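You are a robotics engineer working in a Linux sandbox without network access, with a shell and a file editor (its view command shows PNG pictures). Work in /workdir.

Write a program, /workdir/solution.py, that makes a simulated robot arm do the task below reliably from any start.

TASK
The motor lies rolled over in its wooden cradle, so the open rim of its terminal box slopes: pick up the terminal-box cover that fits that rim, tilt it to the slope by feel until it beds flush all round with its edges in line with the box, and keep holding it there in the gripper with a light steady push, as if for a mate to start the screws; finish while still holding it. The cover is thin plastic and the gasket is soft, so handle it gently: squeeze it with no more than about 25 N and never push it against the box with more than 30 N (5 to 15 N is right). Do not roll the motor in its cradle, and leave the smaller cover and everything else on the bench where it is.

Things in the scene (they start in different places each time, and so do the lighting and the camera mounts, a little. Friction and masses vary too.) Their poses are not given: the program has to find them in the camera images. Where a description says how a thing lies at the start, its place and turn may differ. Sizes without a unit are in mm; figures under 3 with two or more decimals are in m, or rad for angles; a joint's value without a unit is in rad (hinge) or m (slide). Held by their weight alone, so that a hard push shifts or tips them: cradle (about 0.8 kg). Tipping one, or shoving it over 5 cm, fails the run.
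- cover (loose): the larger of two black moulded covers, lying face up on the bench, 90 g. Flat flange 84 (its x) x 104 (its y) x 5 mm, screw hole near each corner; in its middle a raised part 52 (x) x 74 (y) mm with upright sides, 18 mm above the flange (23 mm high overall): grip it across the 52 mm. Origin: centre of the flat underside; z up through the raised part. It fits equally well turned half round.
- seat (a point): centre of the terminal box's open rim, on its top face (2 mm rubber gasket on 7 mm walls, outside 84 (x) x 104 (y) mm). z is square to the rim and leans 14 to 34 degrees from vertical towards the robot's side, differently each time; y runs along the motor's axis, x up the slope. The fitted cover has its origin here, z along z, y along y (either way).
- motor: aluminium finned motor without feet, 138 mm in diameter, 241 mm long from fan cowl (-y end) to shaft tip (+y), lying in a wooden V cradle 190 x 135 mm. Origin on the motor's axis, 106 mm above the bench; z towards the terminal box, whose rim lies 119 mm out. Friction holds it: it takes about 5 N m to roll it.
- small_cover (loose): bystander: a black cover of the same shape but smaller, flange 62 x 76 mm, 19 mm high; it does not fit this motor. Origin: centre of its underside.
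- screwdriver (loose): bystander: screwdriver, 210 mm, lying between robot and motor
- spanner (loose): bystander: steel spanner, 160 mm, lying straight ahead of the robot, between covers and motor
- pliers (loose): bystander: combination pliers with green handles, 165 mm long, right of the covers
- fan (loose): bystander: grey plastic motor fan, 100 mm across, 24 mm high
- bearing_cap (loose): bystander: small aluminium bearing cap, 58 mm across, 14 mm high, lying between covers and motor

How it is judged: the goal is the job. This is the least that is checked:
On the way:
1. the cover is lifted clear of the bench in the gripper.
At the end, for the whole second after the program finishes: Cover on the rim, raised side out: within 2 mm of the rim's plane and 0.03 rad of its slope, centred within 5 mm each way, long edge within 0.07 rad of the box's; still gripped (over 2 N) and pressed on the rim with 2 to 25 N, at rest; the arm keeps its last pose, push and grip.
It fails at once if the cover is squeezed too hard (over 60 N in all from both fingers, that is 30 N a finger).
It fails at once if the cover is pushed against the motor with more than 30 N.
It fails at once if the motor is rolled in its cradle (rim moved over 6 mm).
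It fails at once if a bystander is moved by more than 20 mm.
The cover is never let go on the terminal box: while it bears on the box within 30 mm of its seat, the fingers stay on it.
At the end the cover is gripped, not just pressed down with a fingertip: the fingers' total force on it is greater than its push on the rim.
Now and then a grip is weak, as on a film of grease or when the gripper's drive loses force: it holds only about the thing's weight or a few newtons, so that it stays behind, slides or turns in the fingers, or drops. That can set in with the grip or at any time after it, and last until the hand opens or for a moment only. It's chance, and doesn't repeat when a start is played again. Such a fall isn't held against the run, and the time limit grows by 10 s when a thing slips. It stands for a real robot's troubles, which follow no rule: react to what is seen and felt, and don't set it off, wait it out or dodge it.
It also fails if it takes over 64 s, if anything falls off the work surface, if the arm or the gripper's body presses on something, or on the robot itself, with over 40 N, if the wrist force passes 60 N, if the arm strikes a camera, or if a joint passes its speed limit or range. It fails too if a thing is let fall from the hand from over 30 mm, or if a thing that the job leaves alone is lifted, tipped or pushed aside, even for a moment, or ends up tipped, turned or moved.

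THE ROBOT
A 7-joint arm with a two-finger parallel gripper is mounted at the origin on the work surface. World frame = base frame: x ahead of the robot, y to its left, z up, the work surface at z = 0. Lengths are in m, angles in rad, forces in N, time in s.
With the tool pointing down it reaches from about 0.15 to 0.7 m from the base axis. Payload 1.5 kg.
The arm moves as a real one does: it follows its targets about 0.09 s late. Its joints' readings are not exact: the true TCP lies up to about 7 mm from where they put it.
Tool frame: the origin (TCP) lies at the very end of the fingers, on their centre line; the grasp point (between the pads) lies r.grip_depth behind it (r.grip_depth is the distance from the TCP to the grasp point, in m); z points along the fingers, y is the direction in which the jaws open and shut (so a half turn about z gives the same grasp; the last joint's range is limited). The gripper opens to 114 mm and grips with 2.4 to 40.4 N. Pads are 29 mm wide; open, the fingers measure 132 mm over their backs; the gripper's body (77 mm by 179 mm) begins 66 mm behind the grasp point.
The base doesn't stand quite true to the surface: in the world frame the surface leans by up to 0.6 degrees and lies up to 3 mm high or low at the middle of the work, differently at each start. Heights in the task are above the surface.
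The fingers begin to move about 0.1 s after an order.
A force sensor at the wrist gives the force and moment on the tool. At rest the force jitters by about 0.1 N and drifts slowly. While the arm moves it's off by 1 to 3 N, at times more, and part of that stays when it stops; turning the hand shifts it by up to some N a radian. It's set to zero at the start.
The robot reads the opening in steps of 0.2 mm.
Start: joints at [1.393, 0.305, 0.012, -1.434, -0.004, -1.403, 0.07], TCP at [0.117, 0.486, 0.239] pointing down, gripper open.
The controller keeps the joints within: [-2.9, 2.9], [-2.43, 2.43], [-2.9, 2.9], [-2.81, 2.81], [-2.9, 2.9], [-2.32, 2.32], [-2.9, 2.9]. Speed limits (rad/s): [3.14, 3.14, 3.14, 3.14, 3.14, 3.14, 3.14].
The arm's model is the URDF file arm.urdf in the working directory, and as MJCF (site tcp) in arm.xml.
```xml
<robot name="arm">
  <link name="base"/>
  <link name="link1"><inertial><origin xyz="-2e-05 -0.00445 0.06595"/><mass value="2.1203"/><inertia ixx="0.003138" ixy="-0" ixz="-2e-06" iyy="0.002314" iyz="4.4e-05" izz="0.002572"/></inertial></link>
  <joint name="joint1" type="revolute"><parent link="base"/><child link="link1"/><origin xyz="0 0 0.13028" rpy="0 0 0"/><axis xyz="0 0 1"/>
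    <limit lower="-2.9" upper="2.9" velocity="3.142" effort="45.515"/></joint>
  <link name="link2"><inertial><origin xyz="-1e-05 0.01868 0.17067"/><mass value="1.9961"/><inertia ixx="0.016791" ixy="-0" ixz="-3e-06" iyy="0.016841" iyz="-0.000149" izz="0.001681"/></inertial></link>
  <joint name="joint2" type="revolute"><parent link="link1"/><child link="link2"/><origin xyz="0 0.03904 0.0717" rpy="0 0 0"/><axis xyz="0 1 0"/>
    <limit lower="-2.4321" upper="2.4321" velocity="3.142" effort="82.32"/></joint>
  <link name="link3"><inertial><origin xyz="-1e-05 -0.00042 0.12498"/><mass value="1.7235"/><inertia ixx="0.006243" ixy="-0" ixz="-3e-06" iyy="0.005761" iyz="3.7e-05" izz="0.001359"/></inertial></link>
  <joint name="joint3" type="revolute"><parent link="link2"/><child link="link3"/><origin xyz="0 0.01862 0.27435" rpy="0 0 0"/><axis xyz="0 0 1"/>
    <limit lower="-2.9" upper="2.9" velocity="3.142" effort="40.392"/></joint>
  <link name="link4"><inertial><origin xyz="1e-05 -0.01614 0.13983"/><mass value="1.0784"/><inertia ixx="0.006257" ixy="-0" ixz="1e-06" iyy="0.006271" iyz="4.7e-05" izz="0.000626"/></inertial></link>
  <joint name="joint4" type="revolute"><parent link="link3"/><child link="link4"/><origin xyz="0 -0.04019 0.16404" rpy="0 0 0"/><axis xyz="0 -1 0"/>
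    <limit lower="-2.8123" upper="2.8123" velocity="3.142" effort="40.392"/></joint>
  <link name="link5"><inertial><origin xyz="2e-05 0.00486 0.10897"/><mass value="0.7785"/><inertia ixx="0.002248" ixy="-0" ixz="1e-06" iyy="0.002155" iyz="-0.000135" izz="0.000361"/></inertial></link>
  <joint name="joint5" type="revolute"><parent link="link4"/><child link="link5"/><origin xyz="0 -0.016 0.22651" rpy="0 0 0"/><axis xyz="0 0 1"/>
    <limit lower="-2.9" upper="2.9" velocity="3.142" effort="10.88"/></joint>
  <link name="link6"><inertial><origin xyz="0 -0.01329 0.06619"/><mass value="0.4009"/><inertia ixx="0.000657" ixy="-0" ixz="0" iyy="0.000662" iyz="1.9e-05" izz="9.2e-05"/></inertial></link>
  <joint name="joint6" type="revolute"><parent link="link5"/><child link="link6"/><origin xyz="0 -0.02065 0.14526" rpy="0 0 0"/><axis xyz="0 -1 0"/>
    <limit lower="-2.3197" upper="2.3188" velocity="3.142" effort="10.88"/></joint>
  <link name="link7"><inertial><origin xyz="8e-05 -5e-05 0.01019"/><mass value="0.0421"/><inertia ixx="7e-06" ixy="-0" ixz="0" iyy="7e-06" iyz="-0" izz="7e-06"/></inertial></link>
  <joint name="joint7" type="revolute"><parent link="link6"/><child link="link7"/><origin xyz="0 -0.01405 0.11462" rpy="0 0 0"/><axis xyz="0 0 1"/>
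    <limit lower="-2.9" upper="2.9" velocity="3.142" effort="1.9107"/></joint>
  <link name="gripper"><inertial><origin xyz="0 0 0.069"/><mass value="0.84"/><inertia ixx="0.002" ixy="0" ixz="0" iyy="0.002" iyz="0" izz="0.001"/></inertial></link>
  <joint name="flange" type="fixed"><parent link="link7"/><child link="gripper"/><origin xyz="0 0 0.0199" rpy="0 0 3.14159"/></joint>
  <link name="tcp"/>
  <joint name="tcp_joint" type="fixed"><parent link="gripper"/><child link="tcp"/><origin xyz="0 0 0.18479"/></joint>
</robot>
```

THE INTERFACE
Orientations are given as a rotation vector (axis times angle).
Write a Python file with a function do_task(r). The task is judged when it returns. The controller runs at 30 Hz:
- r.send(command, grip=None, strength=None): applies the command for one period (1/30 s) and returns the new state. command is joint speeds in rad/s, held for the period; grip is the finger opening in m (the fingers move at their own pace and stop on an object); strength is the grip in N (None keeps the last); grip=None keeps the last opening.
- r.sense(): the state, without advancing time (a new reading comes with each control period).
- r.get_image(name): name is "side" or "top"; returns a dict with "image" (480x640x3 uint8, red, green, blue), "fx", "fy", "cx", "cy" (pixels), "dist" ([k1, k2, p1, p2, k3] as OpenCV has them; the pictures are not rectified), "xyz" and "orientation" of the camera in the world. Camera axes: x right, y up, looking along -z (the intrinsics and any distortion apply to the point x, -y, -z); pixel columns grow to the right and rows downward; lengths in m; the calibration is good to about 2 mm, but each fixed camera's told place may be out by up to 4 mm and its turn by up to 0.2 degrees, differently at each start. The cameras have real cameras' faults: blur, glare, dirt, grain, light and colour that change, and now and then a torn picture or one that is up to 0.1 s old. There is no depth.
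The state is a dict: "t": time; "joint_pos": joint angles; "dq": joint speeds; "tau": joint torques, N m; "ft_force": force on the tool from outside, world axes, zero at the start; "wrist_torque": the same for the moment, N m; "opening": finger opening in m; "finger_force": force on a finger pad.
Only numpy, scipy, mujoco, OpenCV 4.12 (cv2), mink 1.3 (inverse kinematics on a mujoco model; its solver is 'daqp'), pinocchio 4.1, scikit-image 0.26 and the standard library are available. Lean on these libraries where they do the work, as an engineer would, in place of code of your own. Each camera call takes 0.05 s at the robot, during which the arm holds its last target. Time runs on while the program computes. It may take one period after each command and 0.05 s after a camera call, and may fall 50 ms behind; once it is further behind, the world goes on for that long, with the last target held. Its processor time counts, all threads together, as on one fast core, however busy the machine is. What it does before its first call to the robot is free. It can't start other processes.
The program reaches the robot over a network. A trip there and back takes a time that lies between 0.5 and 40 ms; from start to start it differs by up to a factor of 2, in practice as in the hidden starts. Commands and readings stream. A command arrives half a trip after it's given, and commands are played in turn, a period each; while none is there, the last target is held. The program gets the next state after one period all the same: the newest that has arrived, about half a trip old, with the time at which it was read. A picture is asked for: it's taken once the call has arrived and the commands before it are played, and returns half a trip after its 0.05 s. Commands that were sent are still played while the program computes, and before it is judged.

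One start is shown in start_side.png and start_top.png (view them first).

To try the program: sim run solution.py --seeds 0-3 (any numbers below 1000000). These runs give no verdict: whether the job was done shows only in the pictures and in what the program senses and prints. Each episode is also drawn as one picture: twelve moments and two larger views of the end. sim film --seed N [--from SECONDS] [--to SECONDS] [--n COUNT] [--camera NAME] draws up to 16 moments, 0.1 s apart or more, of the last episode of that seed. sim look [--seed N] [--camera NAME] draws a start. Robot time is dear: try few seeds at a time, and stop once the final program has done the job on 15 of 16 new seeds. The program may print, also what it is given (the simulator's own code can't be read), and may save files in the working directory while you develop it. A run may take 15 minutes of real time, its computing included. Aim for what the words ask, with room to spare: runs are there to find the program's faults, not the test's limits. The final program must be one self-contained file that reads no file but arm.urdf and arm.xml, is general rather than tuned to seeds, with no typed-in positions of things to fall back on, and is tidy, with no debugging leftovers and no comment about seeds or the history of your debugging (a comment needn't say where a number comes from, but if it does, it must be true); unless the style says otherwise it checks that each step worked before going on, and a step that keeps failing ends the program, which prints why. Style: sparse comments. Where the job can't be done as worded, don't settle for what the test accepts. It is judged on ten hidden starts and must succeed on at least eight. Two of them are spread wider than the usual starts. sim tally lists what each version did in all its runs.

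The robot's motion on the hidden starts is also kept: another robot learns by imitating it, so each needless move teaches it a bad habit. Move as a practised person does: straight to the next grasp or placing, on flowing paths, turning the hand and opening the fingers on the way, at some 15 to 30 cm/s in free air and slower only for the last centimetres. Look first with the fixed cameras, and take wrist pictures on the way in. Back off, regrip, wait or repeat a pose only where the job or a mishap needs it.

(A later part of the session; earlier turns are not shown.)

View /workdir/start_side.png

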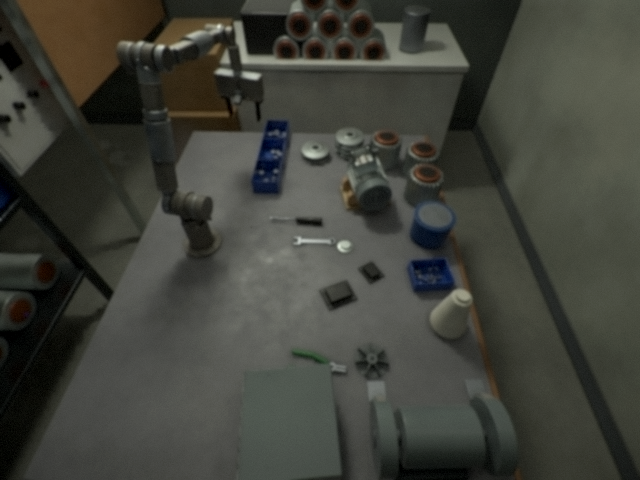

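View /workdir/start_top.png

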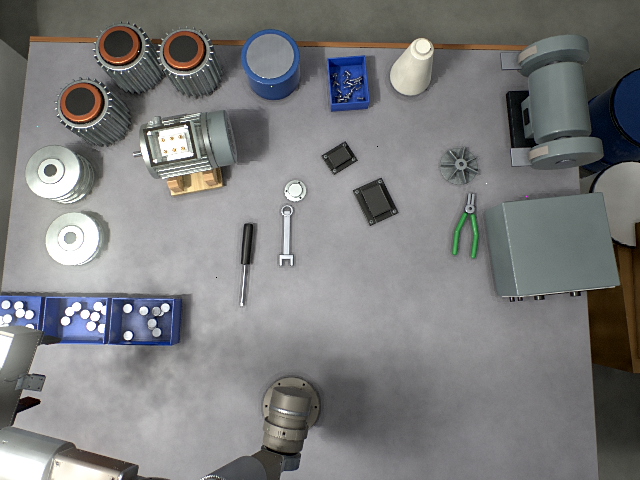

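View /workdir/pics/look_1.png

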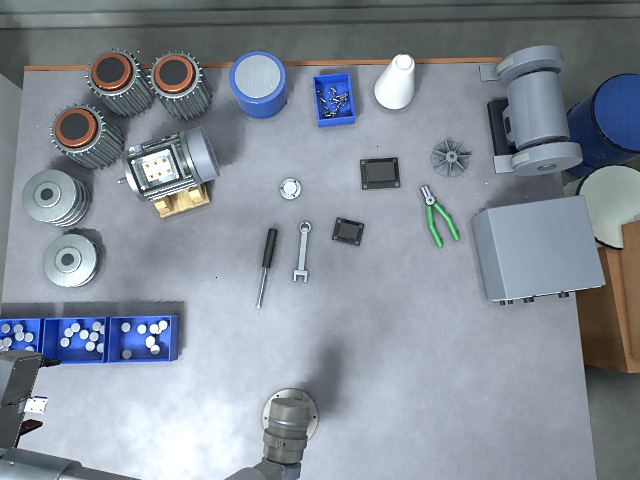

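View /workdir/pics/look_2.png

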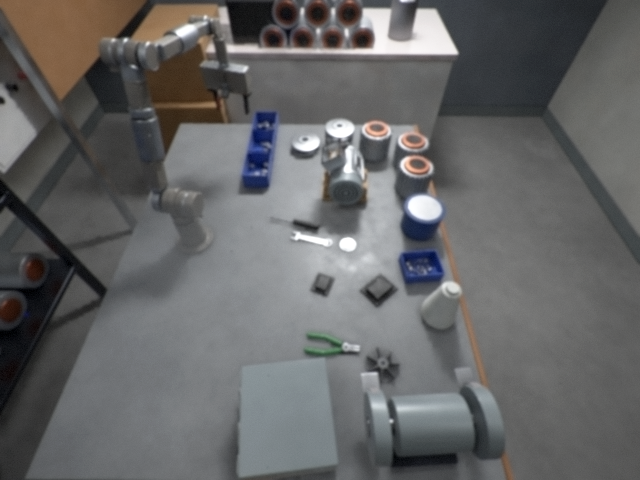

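```bash
cd /workdir; mkdir -p data dev; cat > dev/grab.py <<'E'
import numpy as np, pickle, os, time
def do_task(r):
    s=r.sense()
    ims={'top':[r.get_image('top') for _ in range(4)],'side':[r.get_image('side') for _ in range(3)]}
    name='data/g_%d.pkl'%time.time_ns()
    pickle.dump((s,ims),open(name,'wb'))
    print(name, r.grip_depth, r.sense()['t'])
    for k in ims: print({a:b for a,b in ims[k][0].items() if a!='image'})
    print(s, [a for a in dir(r) if a[0]!='_'])
E
time sim run dev/grab.py --seeds 0-11
```

```text
seed 0: ran (1.7 s)
  peaks (forces smoothed over 0.04 s; joint_speed as a share of its limit): {'wrist_N': 0.06, 'joint_speed': 0.0}
  printed:
    data/g_1799221329320405193.pkl 0.0115 0.4
    {'fx': 489.59, 'fy': 489.59, 'cx': 316.41, 'cy': 217.19, 'dist': array([0., 0., 0., 0., 0.]), 'xyz': array([ 0.27261092, -0.08552815,  1.27142228]), 'orientation': array([ 0.14310373, -0.13823248, -1.57240452])}
    {'fx': 346.9866666666667, 'fy': 346.9866666666667, 'cx': 322.06, 'cy': 235.42, 'dist': array([0., 0., 0., 0., 0.]), 'xyz': array([ 0.49080523, -0.82001685,  1.01083649]), 'orientation': array([0.70852693, 0.00255148, 0.02522296])}
    {'t': 0.0, 'joint_pos': array([ 1.39479621e+00,  3.04903189e-01,  1.46321078e-02, -1.43875061e+00,
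            1.16882570e-03, -1.40137830e+00,  6.79818838e-02]), 'dq': array([-0.00271224, -0.00171506, -0.00257087, -0.0004609 , -0.00012072,
            0.00058072, -0.00094325]), 'tau': array([ -0.12543354, -20.07079684,  -0.54570109,   8.30075735,
            -0.40587396,  -0.25108728,   0.02612705]), 'ft_force': array([0., 0., 0.]), 'wrist_torque': array([-0.00177949, -0.00115104, -0.00267663]), 'finger_force': 0.0, 'opening': 0.11421} ['Unreachable', 'get_image', 'grip_depth', 'send', 'sense']
seed 1: ran (1.68 s)
  peaks (forces smoothed over 0.04 s; joint_speed as a share of its limit): {'wrist_N': 0.46, 'joint_speed': 0.01}
  printed:
    data/g_1799221328544553058.pkl 0.0115 0.3833
    {'fx': 489.59, 'fy': 489.59, 'cx': 316.41, 'cy': 217.19, 'dist': array([0., 0., 0., 0., 0.]), 'xyz': array([ 0.26806346, -0.06792529,  1.29300704]), 'orientation': array([ 0.14156469, -0.14052389, -1.58630279])}
    {'fx': 346.9866666666667, 'fy': 346.9866666666667, 'cx': 322.06, 'cy': 235.42, 'dist': array([0., 0., 0., 0., 0.]), 'xyz': array([ 0.49864422, -0.79927941,  1.02656063]), 'orientation': array([ 0.69234877,  0.02458747, -0.01108117])}
    {'t': 0.0, 'joint_pos': array([ 1.39501014,  0.30490249,  0.01463158, -1.43874437,  0.00145365,
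           -1.40161127,  0.06717955]), 'dq': array([-0.0023622 , -0.00044242,  0.00333197,  0.00195155, -0.01181307,
            0.00285098,  0.00772566]), 'tau': array([ -0.17591683, -19.85594317,  -0.52882214,   8.34695218,
            -0.3528429 ,  -0.16102834,   0.02559213]), 'ft_force': array([0., 0., 0.]), 'wrist_torque': array([ 0.00264132, -0.00604323,  0.00178795]), 'finger_force': 0.0, 'opening': 0.11421} ['Unreachable', 'get_image', 'grip_depth', 'send', 'sense']
seed 2: ran (1.69 s)
  peaks (forces smoothed over 0.04 s; joint_speed as a share of its limit): {'wrist_N': 0.06, 'joint_speed': 0.0}
  printed:
    data/g_1799221328932486756.pkl 0.0115 0.3917
    {'fx': 489.59, 'fy': 489.59, 'cx': 316.41, 'cy': 217.19, 'dist': array([0., 0., 0., 0., 0.]), 'xyz': array([ 0.26475816, -0.05970033,  1.29364881]), 'orientation': array([ 0.12826857, -0.1594313 , -1.54935232])}
    {'fx': 346.9866666666667, 'fy': 346.9866666666667, 'cx': 322.06, 'cy': 235.42, 'dist': array([0., 0., 0., 0., 0.]), 'xyz': array([ 0.48402555, -0.80439302,  1.04226365]), 'orientation': array([ 0.67292548, -0.00786784,  0.01159006])}
    {'t': 0.0, 'joint_pos': array([ 1.39118422e+00,  3.04900277e-01,  1.45628404e-02, -1.43875884e+00,
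            1.31161076e-03, -1.39999639e+00,  6.80050815e-02]), 'dq': array([ 0.00079603,  0.00051219,  0.00118737, -0.00222401,  0.00726953,
           -0.00091257,  0.00071556]), 'tau': array([-1.09366168e-01, -2.00902226e+01, -6.59825246e-01,  8.29983253e+00,
           -4.46660828e-01, -5.76531548e-03,  2.25860699e-04]), 'ft_force': array([0., 0., 0.]), 'wrist_torque': array([ 0.00066521,  0.00347043, -0.00189013]), 'finger_force': 0.0, 'opening': 0.11421} ['Unreachable', 'get_image', 'grip_depth', 'send', 'sense']
seed 3: ran (1.7 s)
  peaks (forces smoothed over 0.04 s; joint_speed as a share of its limit): {'wrist_N': 0.35, 'joint_speed': 0.01}
  printed:
    data/g_1799221328634419733.pkl 0.0115 0.4
    {'fx': 489.59, 'fy': 489.59, 'cx': 316.41, 'cy': 217.19, 'dist': array([0., 0., 0., 0., 0.]), 'xyz': array([ 0.26745697, -0.07136882,  1.29153619]), 'orientation': array([ 0.13689284, -0.11762096, -1.54473431])}
    {'fx': 346.9866666666667, 'fy': 346.9866666666667, 'cx': 322.06, 'cy': 235.42, 'dist': array([0., 0., 0., 0., 0.]), 'xyz': array([ 0.46019649, -0.7953487 ,  1.00759735]), 'orientation': array([ 0.69342852, -0.00999723,  0.02096727])}
    {'t': 0.0, 'joint_pos': array([ 1.39043001e+00,  3.04915449e-01,  1.43038895e-02, -1.43392411e+00,
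            7.60569411e-04, -1.40052577e+00,  6.76528658e-02]), 'dq': array([ 0.00095166,  0.00170188, -0.00355807, -0.00267758, -0.03947739,
           -0.00574733,  0.01061609]), 'tau': array([  0.12823533, -20.1104777 ,  -0.40439342,  10.57922308,
            -0.35097938,   0.02457881,   0.03169754]), 'ft_force': array([0., 0., 0.]), 'wrist_torque': array([-0.00175792, -0.00244382, -0.00373703]), 'finger_force': 0.0, 'opening': 0.11421} ['Unreachable', 'get_image', 'grip_depth', 'send', 'sense']
seed 4: ran (1.71 s)
  peaks (forces smoothed over 0.04 s; joint_speed as a share of its limit): {'wrist_N': 0.65, 'joint_speed': 0.01}
  printed:
    data/g_1799221335213820969.pkl 0.0115 0.4083
    {'fx': 489.59, 'fy': 489.59, 'cx': 316.41, 'cy': 217.19, 'dist': array([0., 0., 0., 0., 0.]), 'xyz': array([ 0.26563338, -0.07915606,  1.29991405]), 'orientation': array([ 0.15341838, -0.13365661, -1.55403038])}
    {'fx': 346.9866666666667, 'fy': 346.9866666666667, 'cx': 322.06, 'cy': 235.42, 'dist': array([0., 0., 0., 0., 0.]), 'xyz': array([ 0.51200149, -0.82445519,  1.04506995]), 'orientation': array([0.69539695, 0.03084374, 0.07079838])}
    {'t': 0.0, 'joint_pos': array([ 1.39501514e+00,  3.09305355e-01,  1.46881736e-02, -1.43866025e+00,
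            1.17167045e-03, -1.40119665e+00,  6.61725980e-02]), 'dq': array([-0.00285237, -0.00392853, -0.0046694 ,  0.00283522,  0.00096566,
            0.00662826,  0.0022917 ]), 'tau': array([-1.99724678e-01, -1.52788929e+01, -5.62091875e-01,  8.33295447e+00,
           -3.49503901e-01,  3.97853990e-02, -1.12892604e-02]), 'ft_force': array([0., 0., 0.]), 'wrist_torque': array([ 0.00694122, -0.00498547,  0.00745407]), 'finger_force': 0.0, 'opening': 0.11421} ['Unreachable', 'get_image', 'grip_depth', 'send', 'sense']
seed 5: ran (1.69 s)
  peaks (forces smoothed over 0.04 s; joint_speed as a share of its limit): {'wrist_N': 0.06, 'joint_speed': 0.0}
  printed:
    data/g_1799221335065918353.pkl 0.0115 0.3917
    {'fx': 489.59, 'fy': 489.59, 'cx': 316.41, 'cy': 217.19, 'dist': array([0., 0., 0., 0., 0.]), 'xyz': array([ 0.26651112, -0.0671572 ,  1.28201382]), 'orientation': array([ 0.12995168, -0.14449415, -1.58039894])}
    {'fx': 346.9866666666667, 'fy': 346.9866666666667, 'cx': 322.06, 'cy': 235.42, 'dist': array([0., 0., 0., 0., 0.]), 'xyz': array([ 0.47445795, -0.81178295,  1.02362964]), 'orientation': array([ 0.709614  ,  0.01221892, -0.01580082])}
    {'t': 0.0, 'joint_pos': array([ 1.39479889e+00,  3.04903439e-01,  1.45468253e-02, -1.43876918e+00,
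            1.19568963e-03, -1.40196084e+00,  6.78726470e-02]), 'dq': array([-0.00110852, -0.00310522,  0.00114869,  0.00018361, -0.00170162,
           -0.00200263, -0.003061  ]), 'tau': array([ -0.04547075, -20.17159864,  -0.63324883,   8.25505032,
            -0.42911924,  -0.25851942,   0.0421188 ]), 'ft_force': array([0., 0., 0.]), 'wrist_torque': array([-0.00058661,  0.00157018,  0.00251701]), 'finger_force': 0.0, 'opening': 0.11421} ['Unreachable', 'get_image', 'grip_depth', 'send', 'sense']
seed 6: ran (1.71 s)
  peaks (forces smoothed over 0.04 s; joint_speed as a share of its limit): {'wrist_N': 0.16, 'joint_speed': 0.01}
  printed:
    data/g_1799221335022340662.pkl 0.0115 0.4083
    {'fx': 489.59, 'fy': 489.59, 'cx': 316.41, 'cy': 217.19, 'dist': array([0., 0., 0., 0., 0.]), 'xyz': array([ 0.30348772, -0.08487133,  1.28734512]), 'orientation': array([ 0.12184539, -0.12132373, -1.55549728])}
    {'fx': 346.9866666666667, 'fy': 346.9866666666667, 'cx': 322.06, 'cy': 235.42, 'dist': array([0., 0., 0., 0., 0.]), 'xyz': array([ 0.49890707, -0.81747635,  1.02493425]), 'orientation': array([0.70875656, 0.00973302, 0.06513714])}
    {'t': 0.0, 'joint_pos': array([ 1.39480143e+00,  3.04909253e-01,  1.45352004e-02, -1.43874884e+00,
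            1.14571480e-03, -1.40014935e+00,  6.70807794e-02]), 'dq': array([ 0.00751024, -0.00178395, -0.00062704,  0.00203901, -0.00195966,
           -0.00430782, -0.00520473]), 'tau': array([-1.25635363e-01, -1.99527549e+01, -5.40088824e-01,  8.31716535e+00,
           -4.12017101e-01,  2.14243308e-02,  5.91581928e-03]), 'ft_force': array([0., 0., 0.]), 'wrist_torque': array([0.00305374, 0.00111129, 0.00141635]), 'finger_force': 0.0, 'opening': 0.11421} ['Unreachable', 'get_image', 'grip_depth', 'send', 'sense']
seed 7: ran (1.69 s)
  peaks (forces smoothed over 0.04 s; joint_speed as a share of its limit): {'wrist_N': 0.44, 'joint_speed': 0.01}
  printed:
    data/g_1799221335429830343.pkl 0.0115 0.3917
    {'fx': 489.59, 'fy': 489.59, 'cx': 316.41, 'cy': 217.19, 'dist': array([0., 0., 0., 0., 0.]), 'xyz': array([ 0.24868466, -0.08735835,  1.2752153 ]), 'orientation': array([ 0.16997403, -0.13505758, -1.5387196 ])}
    {'fx': 346.9866666666667, 'fy': 346.9866666666667, 'cx': 322.06, 'cy': 235.42, 'dist': array([0., 0., 0., 0., 0.]), 'xyz': array([ 0.4678597 , -0.82811088,  1.02683253]), 'orientation': array([ 0.70648523,  0.01315947, -0.00689338])}
    {'t': 0.0, 'joint_pos': array([ 1.39276576e+00,  3.09419984e-01,  1.45790366e-02, -1.43871811e+00,
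           -6.43577354e-04, -1.40197188e+00,  6.57386301e-02]), 'dq': array([-0.00567602, -0.00084034,  0.00016131,  0.00058742,  0.01170202,
            0.00624695, -0.01065948]), 'tau': array([  0.08975666, -15.52544749,  -0.57154381,   8.31117079,
            -0.39149392,  -0.28971823,   0.02823648]), 'ft_force': array([0., 0., 0.]), 'wrist_torque': array([-0.00372763,  0.00249634,  0.00676273]), 'finger_force': 0.0, 'opening': 0.11421} ['Unreachable', 'get_image', 'grip_depth', 'send', 'sense']
seed 8: ran (1.71 s)
  peaks (forces smoothed over 0.04 s; joint_speed as a share of its limit): {'wrist_N': 0.18, 'joint_speed': 0.0}
  printed:
    data/g_1799221340919646220.pkl 0.0115 0.4083
    {'fx': 489.59, 'fy': 489.59, 'cx': 316.41, 'cy': 217.19, 'dist': array([0., 0., 0., 0., 0.]), 'xyz': array([ 0.29279247, -0.05749314,  1.28598608]), 'orientation': array([ 0.10222091, -0.14555291, -1.54133024])}
    {'fx': 346.9866666666667, 'fy': 346.9866666666667, 'cx': 322.06, 'cy': 235.42, 'dist': array([0., 0., 0., 0., 0.]), 'xyz': array([ 0.50944013, -0.81074588,  1.04975709]), 'orientation': array([0.69372176, 0.01853987, 0.03398136])}
    {'t': 0.0, 'joint_pos': array([ 1.39480121e+00,  3.04910489e-01,  1.45709084e-02, -1.43392516e+00,
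            1.11384352e-03, -1.40264270e+00,  6.71105638e-02]), 'dq': array([ 0.00464049, -0.00054131,  0.00019735,  0.00157719,  0.00449751,
           -0.0023286 , -0.0002704 ]), 'tau': array([-3.48355848e-02, -1.99750429e+01, -5.49495611e-01,  1.05833780e+01,
           -4.11335077e-01, -1.44348792e-01,  1.63479807e-03]), 'ft_force': array([0., 0., 0.]), 'wrist_torque': array([-0.00076355,  0.00410682, -0.00436771]), 'finger_force': 0.0, 'opening': 0.11421} ['Unreachable', 'get_image', 'grip_depth', 'send', 'sense']
seed 9: ran (1.69 s)
  peaks (forces smoothed over 0.04 s; joint_speed as a share of its limit): {'wrist_N': 0.21, 'joint_speed': 0.01}
  printed:
    data/g_1799221342234919600.pkl 0.0115 0.3917
    {'fx': 489.59, 'fy': 489.59, 'cx': 316.41, 'cy': 217.19, 'dist': array([0., 0., 0., 0., 0.]), 'xyz': array([ 0.27413036, -0.06516629,  1.29571345]), 'orientation': array([ 0.13747733, -0.14683421, -1.59172401])}
    {'fx': 346.9866666666667, 'fy': 346.9866666666667, 'cx': 322.06, 'cy': 235.42, 'dist': array([0., 0., 0., 0., 0.]), 'xyz': array([ 0.51108473, -0.79478825,  1.0372404 ]), 'orientation': array([0.68598631, 0.00867932, 0.04716598])}
    {'t': 0.0, 'joint_pos': array([ 1.39466721e+00,  3.04898735e-01,  1.45004225e-02, -1.43871594e+00,
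            1.07003024e-03, -1.40393627e+00,  6.70099862e-02]), 'dq': array([-0.00446936, -0.00087223,  0.00067027, -0.00169251,  0.00234448,
            0.0011935 ,  0.00765295]), 'tau': array([-1.51754013e-01, -1.98543373e+01, -4.93882520e-01,  8.31897959e+00,
           -4.10825695e-01, -1.37137381e-01, -1.43476523e-02]), 'ft_force': array([0., 0., 0.]), 'wrist_torque': array([ 0.00145182,  0.00429182, -0.00024974]), 'finger_force': 0.0, 'opening': 0.11421} ['Unreachable', 'get_image', 'grip_depth', 'send', 'sense']
seed 10: ran (1.7 s)
  peaks (forces smoothed over 0.04 s; joint_speed as a share of its limit): {'wrist_N': 0.22, 'joint_speed': 0.01}
  printed:
    data/g_1799221342055664962.pkl 0.0115 0.4
    {'fx': 489.59, 'fy': 489.59, 'cx': 316.41, 'cy': 217.19, 'dist': array([0., 0., 0., 0., 0.]), 'xyz': array([ 0.30183327, -0.08144594,  1.30396281]), 'orientation': array([ 0.09913246, -0.10811853, -1.54315059])}
    {'fx': 346.9866666666667, 'fy': 346.9866666666667, 'cx': 322.06, 'cy': 235.42, 'dist': array([0., 0., 0., 0., 0.]), 'xyz': array([ 0.51499694, -0.80123171,  1.04847401]), 'orientation': array([0.68583438, 0.01054749, 0.06007745])}
    {'t': 0.0, 'joint_pos': array([ 1.39467568e+00,  3.04917927e-01,  1.45343837e-02, -1.43873856e+00,
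            1.06997925e-03, -1.40001866e+00,  6.74699672e-02]), 'dq': array([ 0.00457366, -0.00191642,  0.00105278, -0.00061473,  0.00947094,
            0.00250242,  0.00643835]), 'tau': array([-1.22777603e-01, -2.00135326e+01, -5.55386271e-01,  8.28163464e+00,
           -3.68107925e-01,  1.45082228e-02, -1.01789174e-02]), 'ft_force': array([0., 0., 0.]), 'wrist_torque': array([ 0.00425109, -0.00432547,  0.00346533]), 'finger_force': 0.0, 'opening': 0.11421} ['Unreachable', 'get_image', 'grip_depth', 'send', 'sense']
seed 11: ran (1.7 s)
  peaks (forces smoothed over 0.04 s; joint_speed as a share of its limit): {'wrist_N': 0.15, 'joint_speed': 0.01}
  printed:
    data/g_1799221341799672579.pkl 0.0115 0.4
    {'fx': 489.59, 'fy': 489.59, 'cx': 316.41, 'cy': 217.19, 'dist': array([0., 0., 0., 0., 0.]), 'xyz': array([ 0.25932458, -0.07182127,  1.29767423]), 'orientation': array([ 0.15237921, -0.1350261 , -1.57334897])}
    {'fx': 346.9866666666667, 'fy': 346.9866666666667, 'cx': 322.06, 'cy': 235.42, 'dist': array([0., 0., 0., 0., 0.]), 'xyz': array([ 0.49258106, -0.81281903,  1.05254364]), 'orientation': array([0.69412033, 0.01849276, 0.0542277 ])}
    {'t': 0.0, 'joint_pos': array([ 1.39217368e+00,  3.04898413e-01,  1.46264969e-02, -1.43874779e+00,
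            1.26846229e-03, -1.40240710e+00,  6.75576881e-02]), 'dq': array([-7.73192777e-03, -3.78139840e-03,  7.90432652e-05, -1.62522236e-03,
            5.31999750e-03, -3.81053106e-04,  1.86727997e-03]), 'tau': array([ 6.68258800e-02, -1.98950668e+01, -5.70116733e-01,  8.33020904e+00,
           -5.05612288e-01, -2.03432660e-01,  1.86768153e-02]), 'ft_force': array([0., 0., 0.]), 'wrist_torque': array([ 0.00084286, -0.00632611, -0.00431653]), 'finger_force': 0.0, 'opening': 0.11421} ['Unreachable', 'get_image', 'grip_depth', 'send', 'sense']
12 run

real	0m19.898s
user	0m0.022s
sys	0m0.007s
```

```bash
cd /workdir; cat > dev/ren.py <<'E'
import os
m={0:'1799221329320405193',1:'1799221328544553058',2:'1799221328932486756',3:'1799221328634419733',4:'1799221335213820969',5:'1799221335065918353',6:'1799221335022340662',7:'1799221335429830343',8:'1799221340919646220',9:'1799221342234919600',10:'1799221342055664962',11:'1799221341799672579'}
for k,v in m.items(): os.rename(f'data/g_{v}.pkl',f'data/s{k}.pkl')
E
python dev/ren.py
cat > dev/crop.py <<'E'
import pickle,cv2,numpy as np
T=[];S=[]
for k in range(12):
    s,ims=pickle.load(open(f'data/s{k}.pkl','rb'))
    T.append(cv2.resize(ims['top'][0]['image'][70:240,90:270],None,fx=2.6,fy=2.6,interpolation=cv2.INTER_CUBIC))
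    S.append(cv2.resize(np.mean([i['image'] for i in ims['side']],0).astype(np.uint8)[115:235,300:420],None,fx=3.6,fy=3.6,interpolation=cv2.INTER_CUBIC))
for n,L in(('T',T),('S',S)):
    cv2.imwrite(f'dev/{n}.png',np.vstack([np.hstack(L[i:i+4]) for i in (0,4,8)])[...,::-1])
E
python dev/crop.py
```

View /workdir/dev/T.png

View /workdir/dev/S.png

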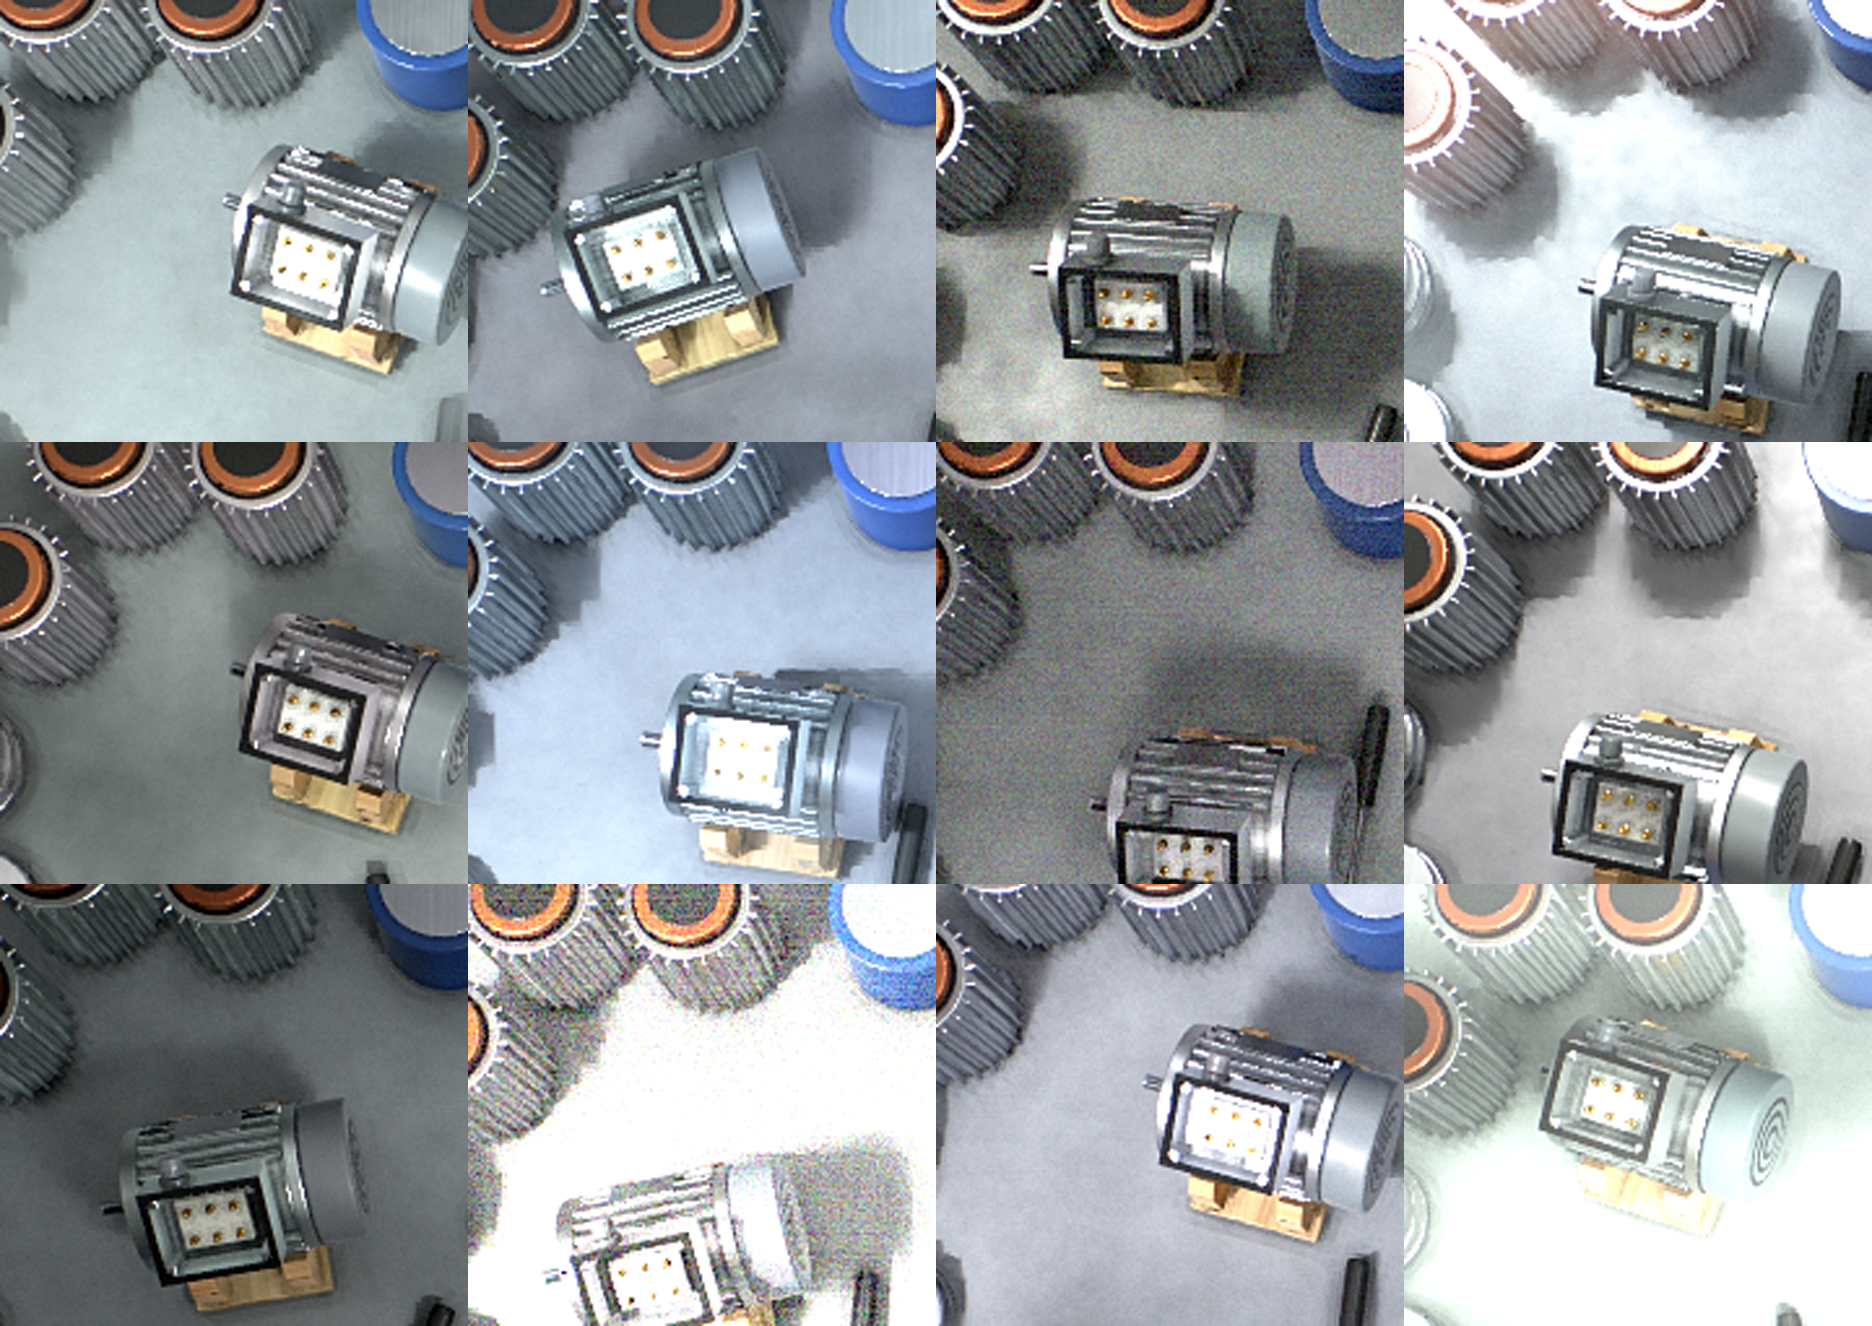

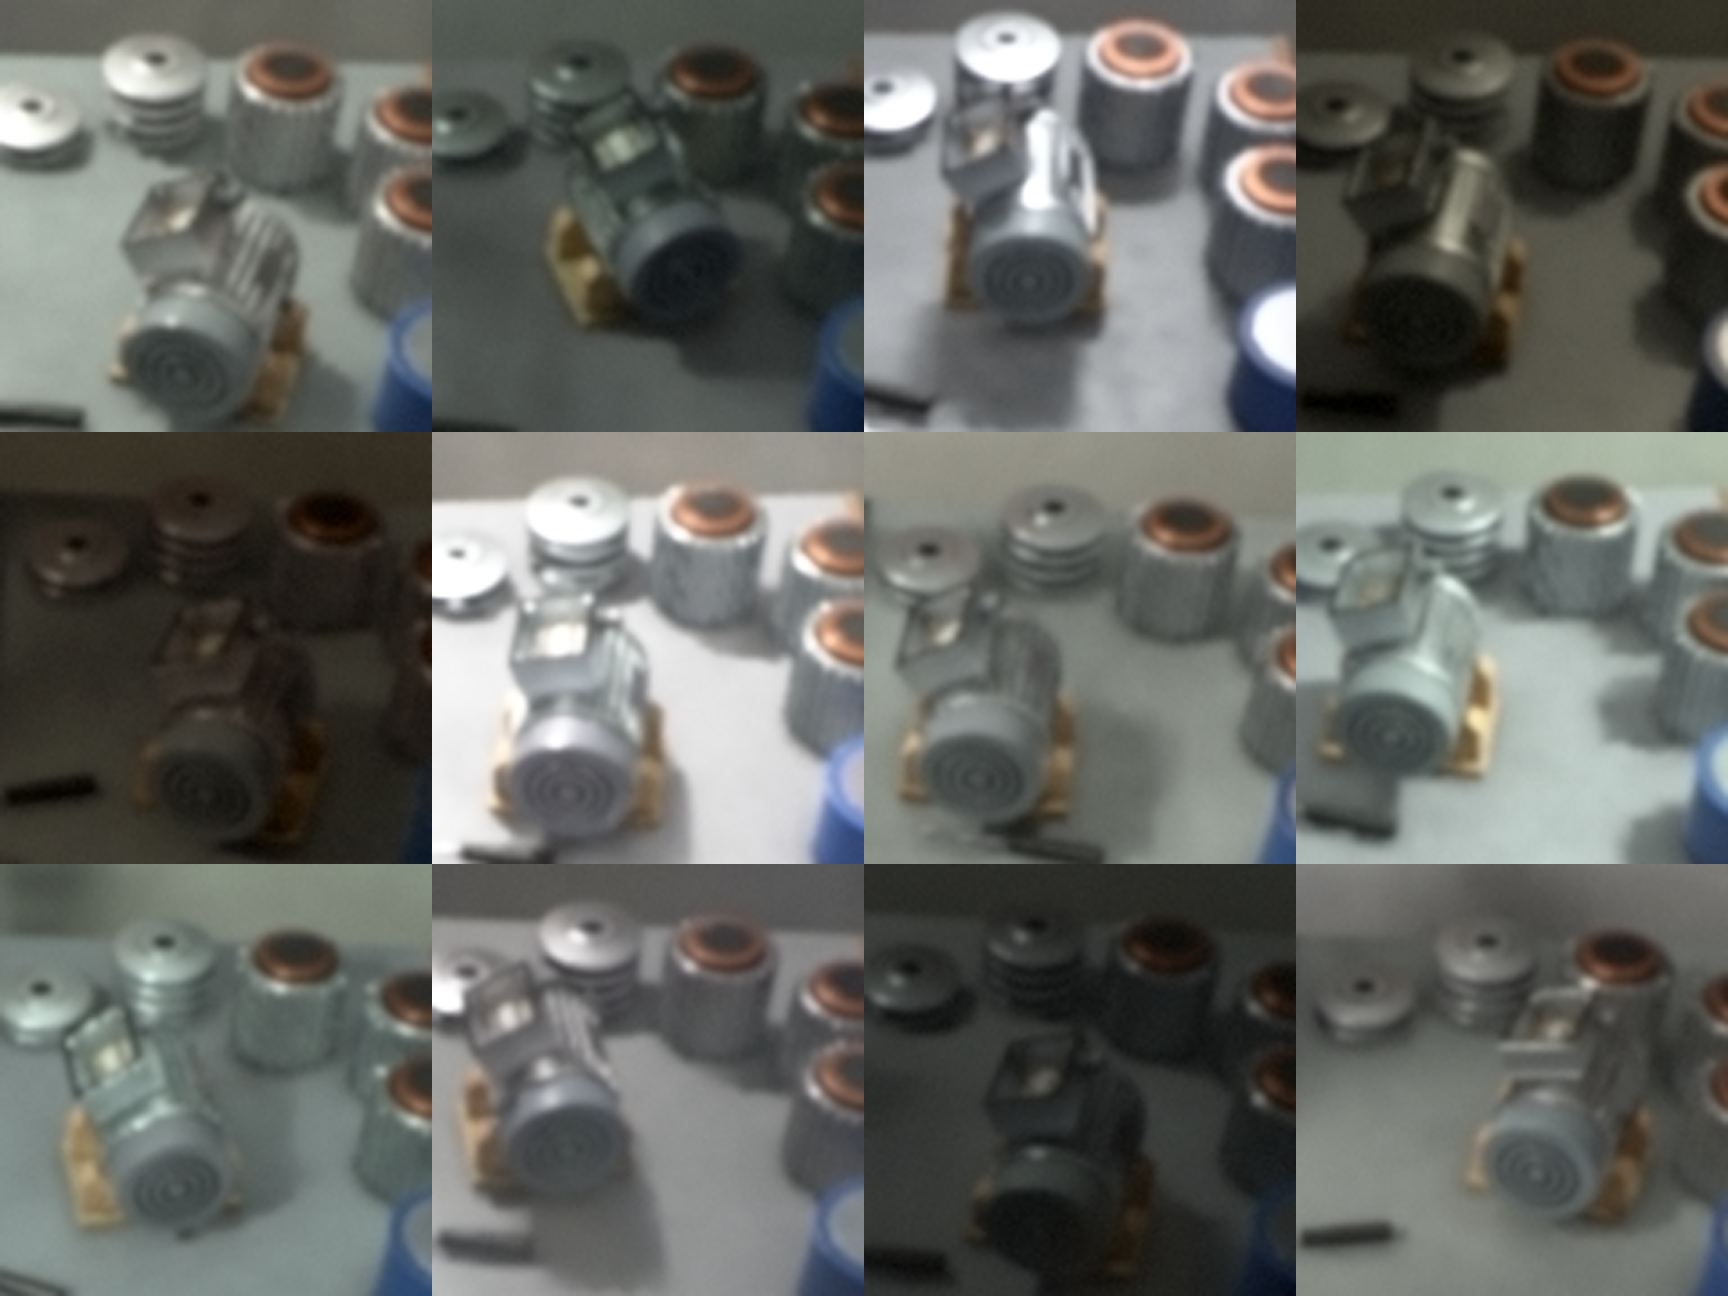

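```bash
cd /workdir; cat > dev/crop2.py <<'E'
import pickle,cv2,numpy as np
T=[];S=[]
for k in range(12):
    s,ims=pickle.load(open(f'data/s{k}.pkl','rb'))
    m=np.mean([i['image'] for i in ims['top']],0).astype(np.uint8)
    T.append(cv2.resize(m[125:275,290:440],None,fx=3,fy=3,interpolation=cv2.INTER_CUBIC))
    S.append(cv2.resize(m,None,fx=.75,fy=.75,interpolation=cv2.INTER_AREA))
    a=[i['image'].astype(float) for i in ims['top']]
    print(k,[round(x.mean(),1) for x in a],[round(np.std(x-a[0]),1) for x in a], [np.round(cv2.phaseCorrelate(a[0].mean(2),x.mean(2))[0],2).tolist() for x in a[1:]])
for n,L in(('T',T),('S',S)):
    cv2.imwrite(f'dev/{n}.png',np.vstack([np.hstack(L[i:i+4]) for i in (0,4,8)])[...,::-1])
E
python dev/crop2.py
```

View /workdir/dev/T.png

View /workdir/dev/S.png

```text
0 [np.float64(149.9), np.float64(149.9), np.float64(149.9), np.float64(149.9)] [np.float64(0.0), np.float64(1.9), np.float64(1.9), np.float64(1.9)] [[0.0, -0.0], [0.0, -0.0], [0.0, -0.0]]
1 [np.float64(143.2), np.float64(143.2), np.float64(143.2), np.float64(143.2)] [np.float64(0.0), np.float64(2.3), np.float64(2.3), np.float64(2.2)] [[-0.0, -0.01], [-0.0, -0.01], [-0.0, -0.01]]
2 [np.float64(111.9), np.float64(112.2), np.float64(112.8), np.float64(112.5)] [np.float64(0.0), np.float64(12.8), np.float64(12.4), np.float64(13.1)] [[0.01, -0.01], [0.01, -0.0], [-0.0, -0.0]]
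3 [np.float64(147.6), np.float64(147.6), np.float64(147.4), np.float64(147.6)] [np.float64(0.0), np.float64(4.1), np.float64(4.1), np.float64(4.1)] [[0.0, 0.02], [0.0, 0.03], [0.0, 0.01]]
4 [np.float64(119.5), np.float64(121.4), np.float64(120.9), np.float64(120.0)] [np.float64(0.0), np.float64(10.3), np.float64(6.0), np.float64(9.4)] [[-0.0, -0.01], [0.0, -0.01], [-0.0, -0.01]]
5 [np.float64(162.8), np.float64(162.8), np.float64(162.8), np.float64(162.8)] [np.float64(0.0), np.float64(1.8), np.float64(1.9), np.float64(1.9)] [[0.0, 0.0], [-0.0, -0.0], [0.0, -0.0]]
6 [np.float64(116.4), np.float64(114.7), np.float64(115.4), np.float64(115.7)] [np.float64(0.0), np.float64(14.8), np.float64(13.4), np.float64(14.5)] [[0.02, -0.01], [-0.01, -0.0], [0.01, -0.01]]
7 [np.float64(144.4), np.float64(144.1), np.float64(144.3), np.float64(144.0)] [np.float64(0.0), np.float64(2.4), np.float64(2.4), np.float64(2.9)] [[0.0, -0.0], [-0.0, -0.01], [-0.0, -0.01]]
8 [np.float64(87.2), np.float64(84.8), np.float64(87.3), np.float64(84.4)] [np.float64(0.0), np.float64(9.4), np.float64(7.3), np.float64(11.0)] [[0.0, 0.01], [0.0, 0.0], [-0.0, -0.0]]
9 [np.float64(207.0), np.float64(206.8), np.float64(206.9), np.float64(206.9)] [np.float64(0.0), np.float64(20.8), np.float64(20.7), np.float64(20.8)] [[0.01, -0.0], [0.01, 0.01], [0.0, 0.03]]
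10 [np.float64(158.0), np.float64(158.0), np.float64(157.9), np.float64(157.9)] [np.float64(0.0), np.float64(4.2), np.float64(4.3), np.float64(4.2)] [[0.0, 0.01], [0.0, 0.02], [0.0, 0.0]]
11 [np.float64(216.3), np.float64(221.5), np.float64(213.3), np.float64(220.9)] [np.float64(0.0), np.float64(26.9), np.float64(20.1), np.float64(31.1)] [[0.01, -0.0], [-0.0, 0.02], [0.03, 0.0]]
```

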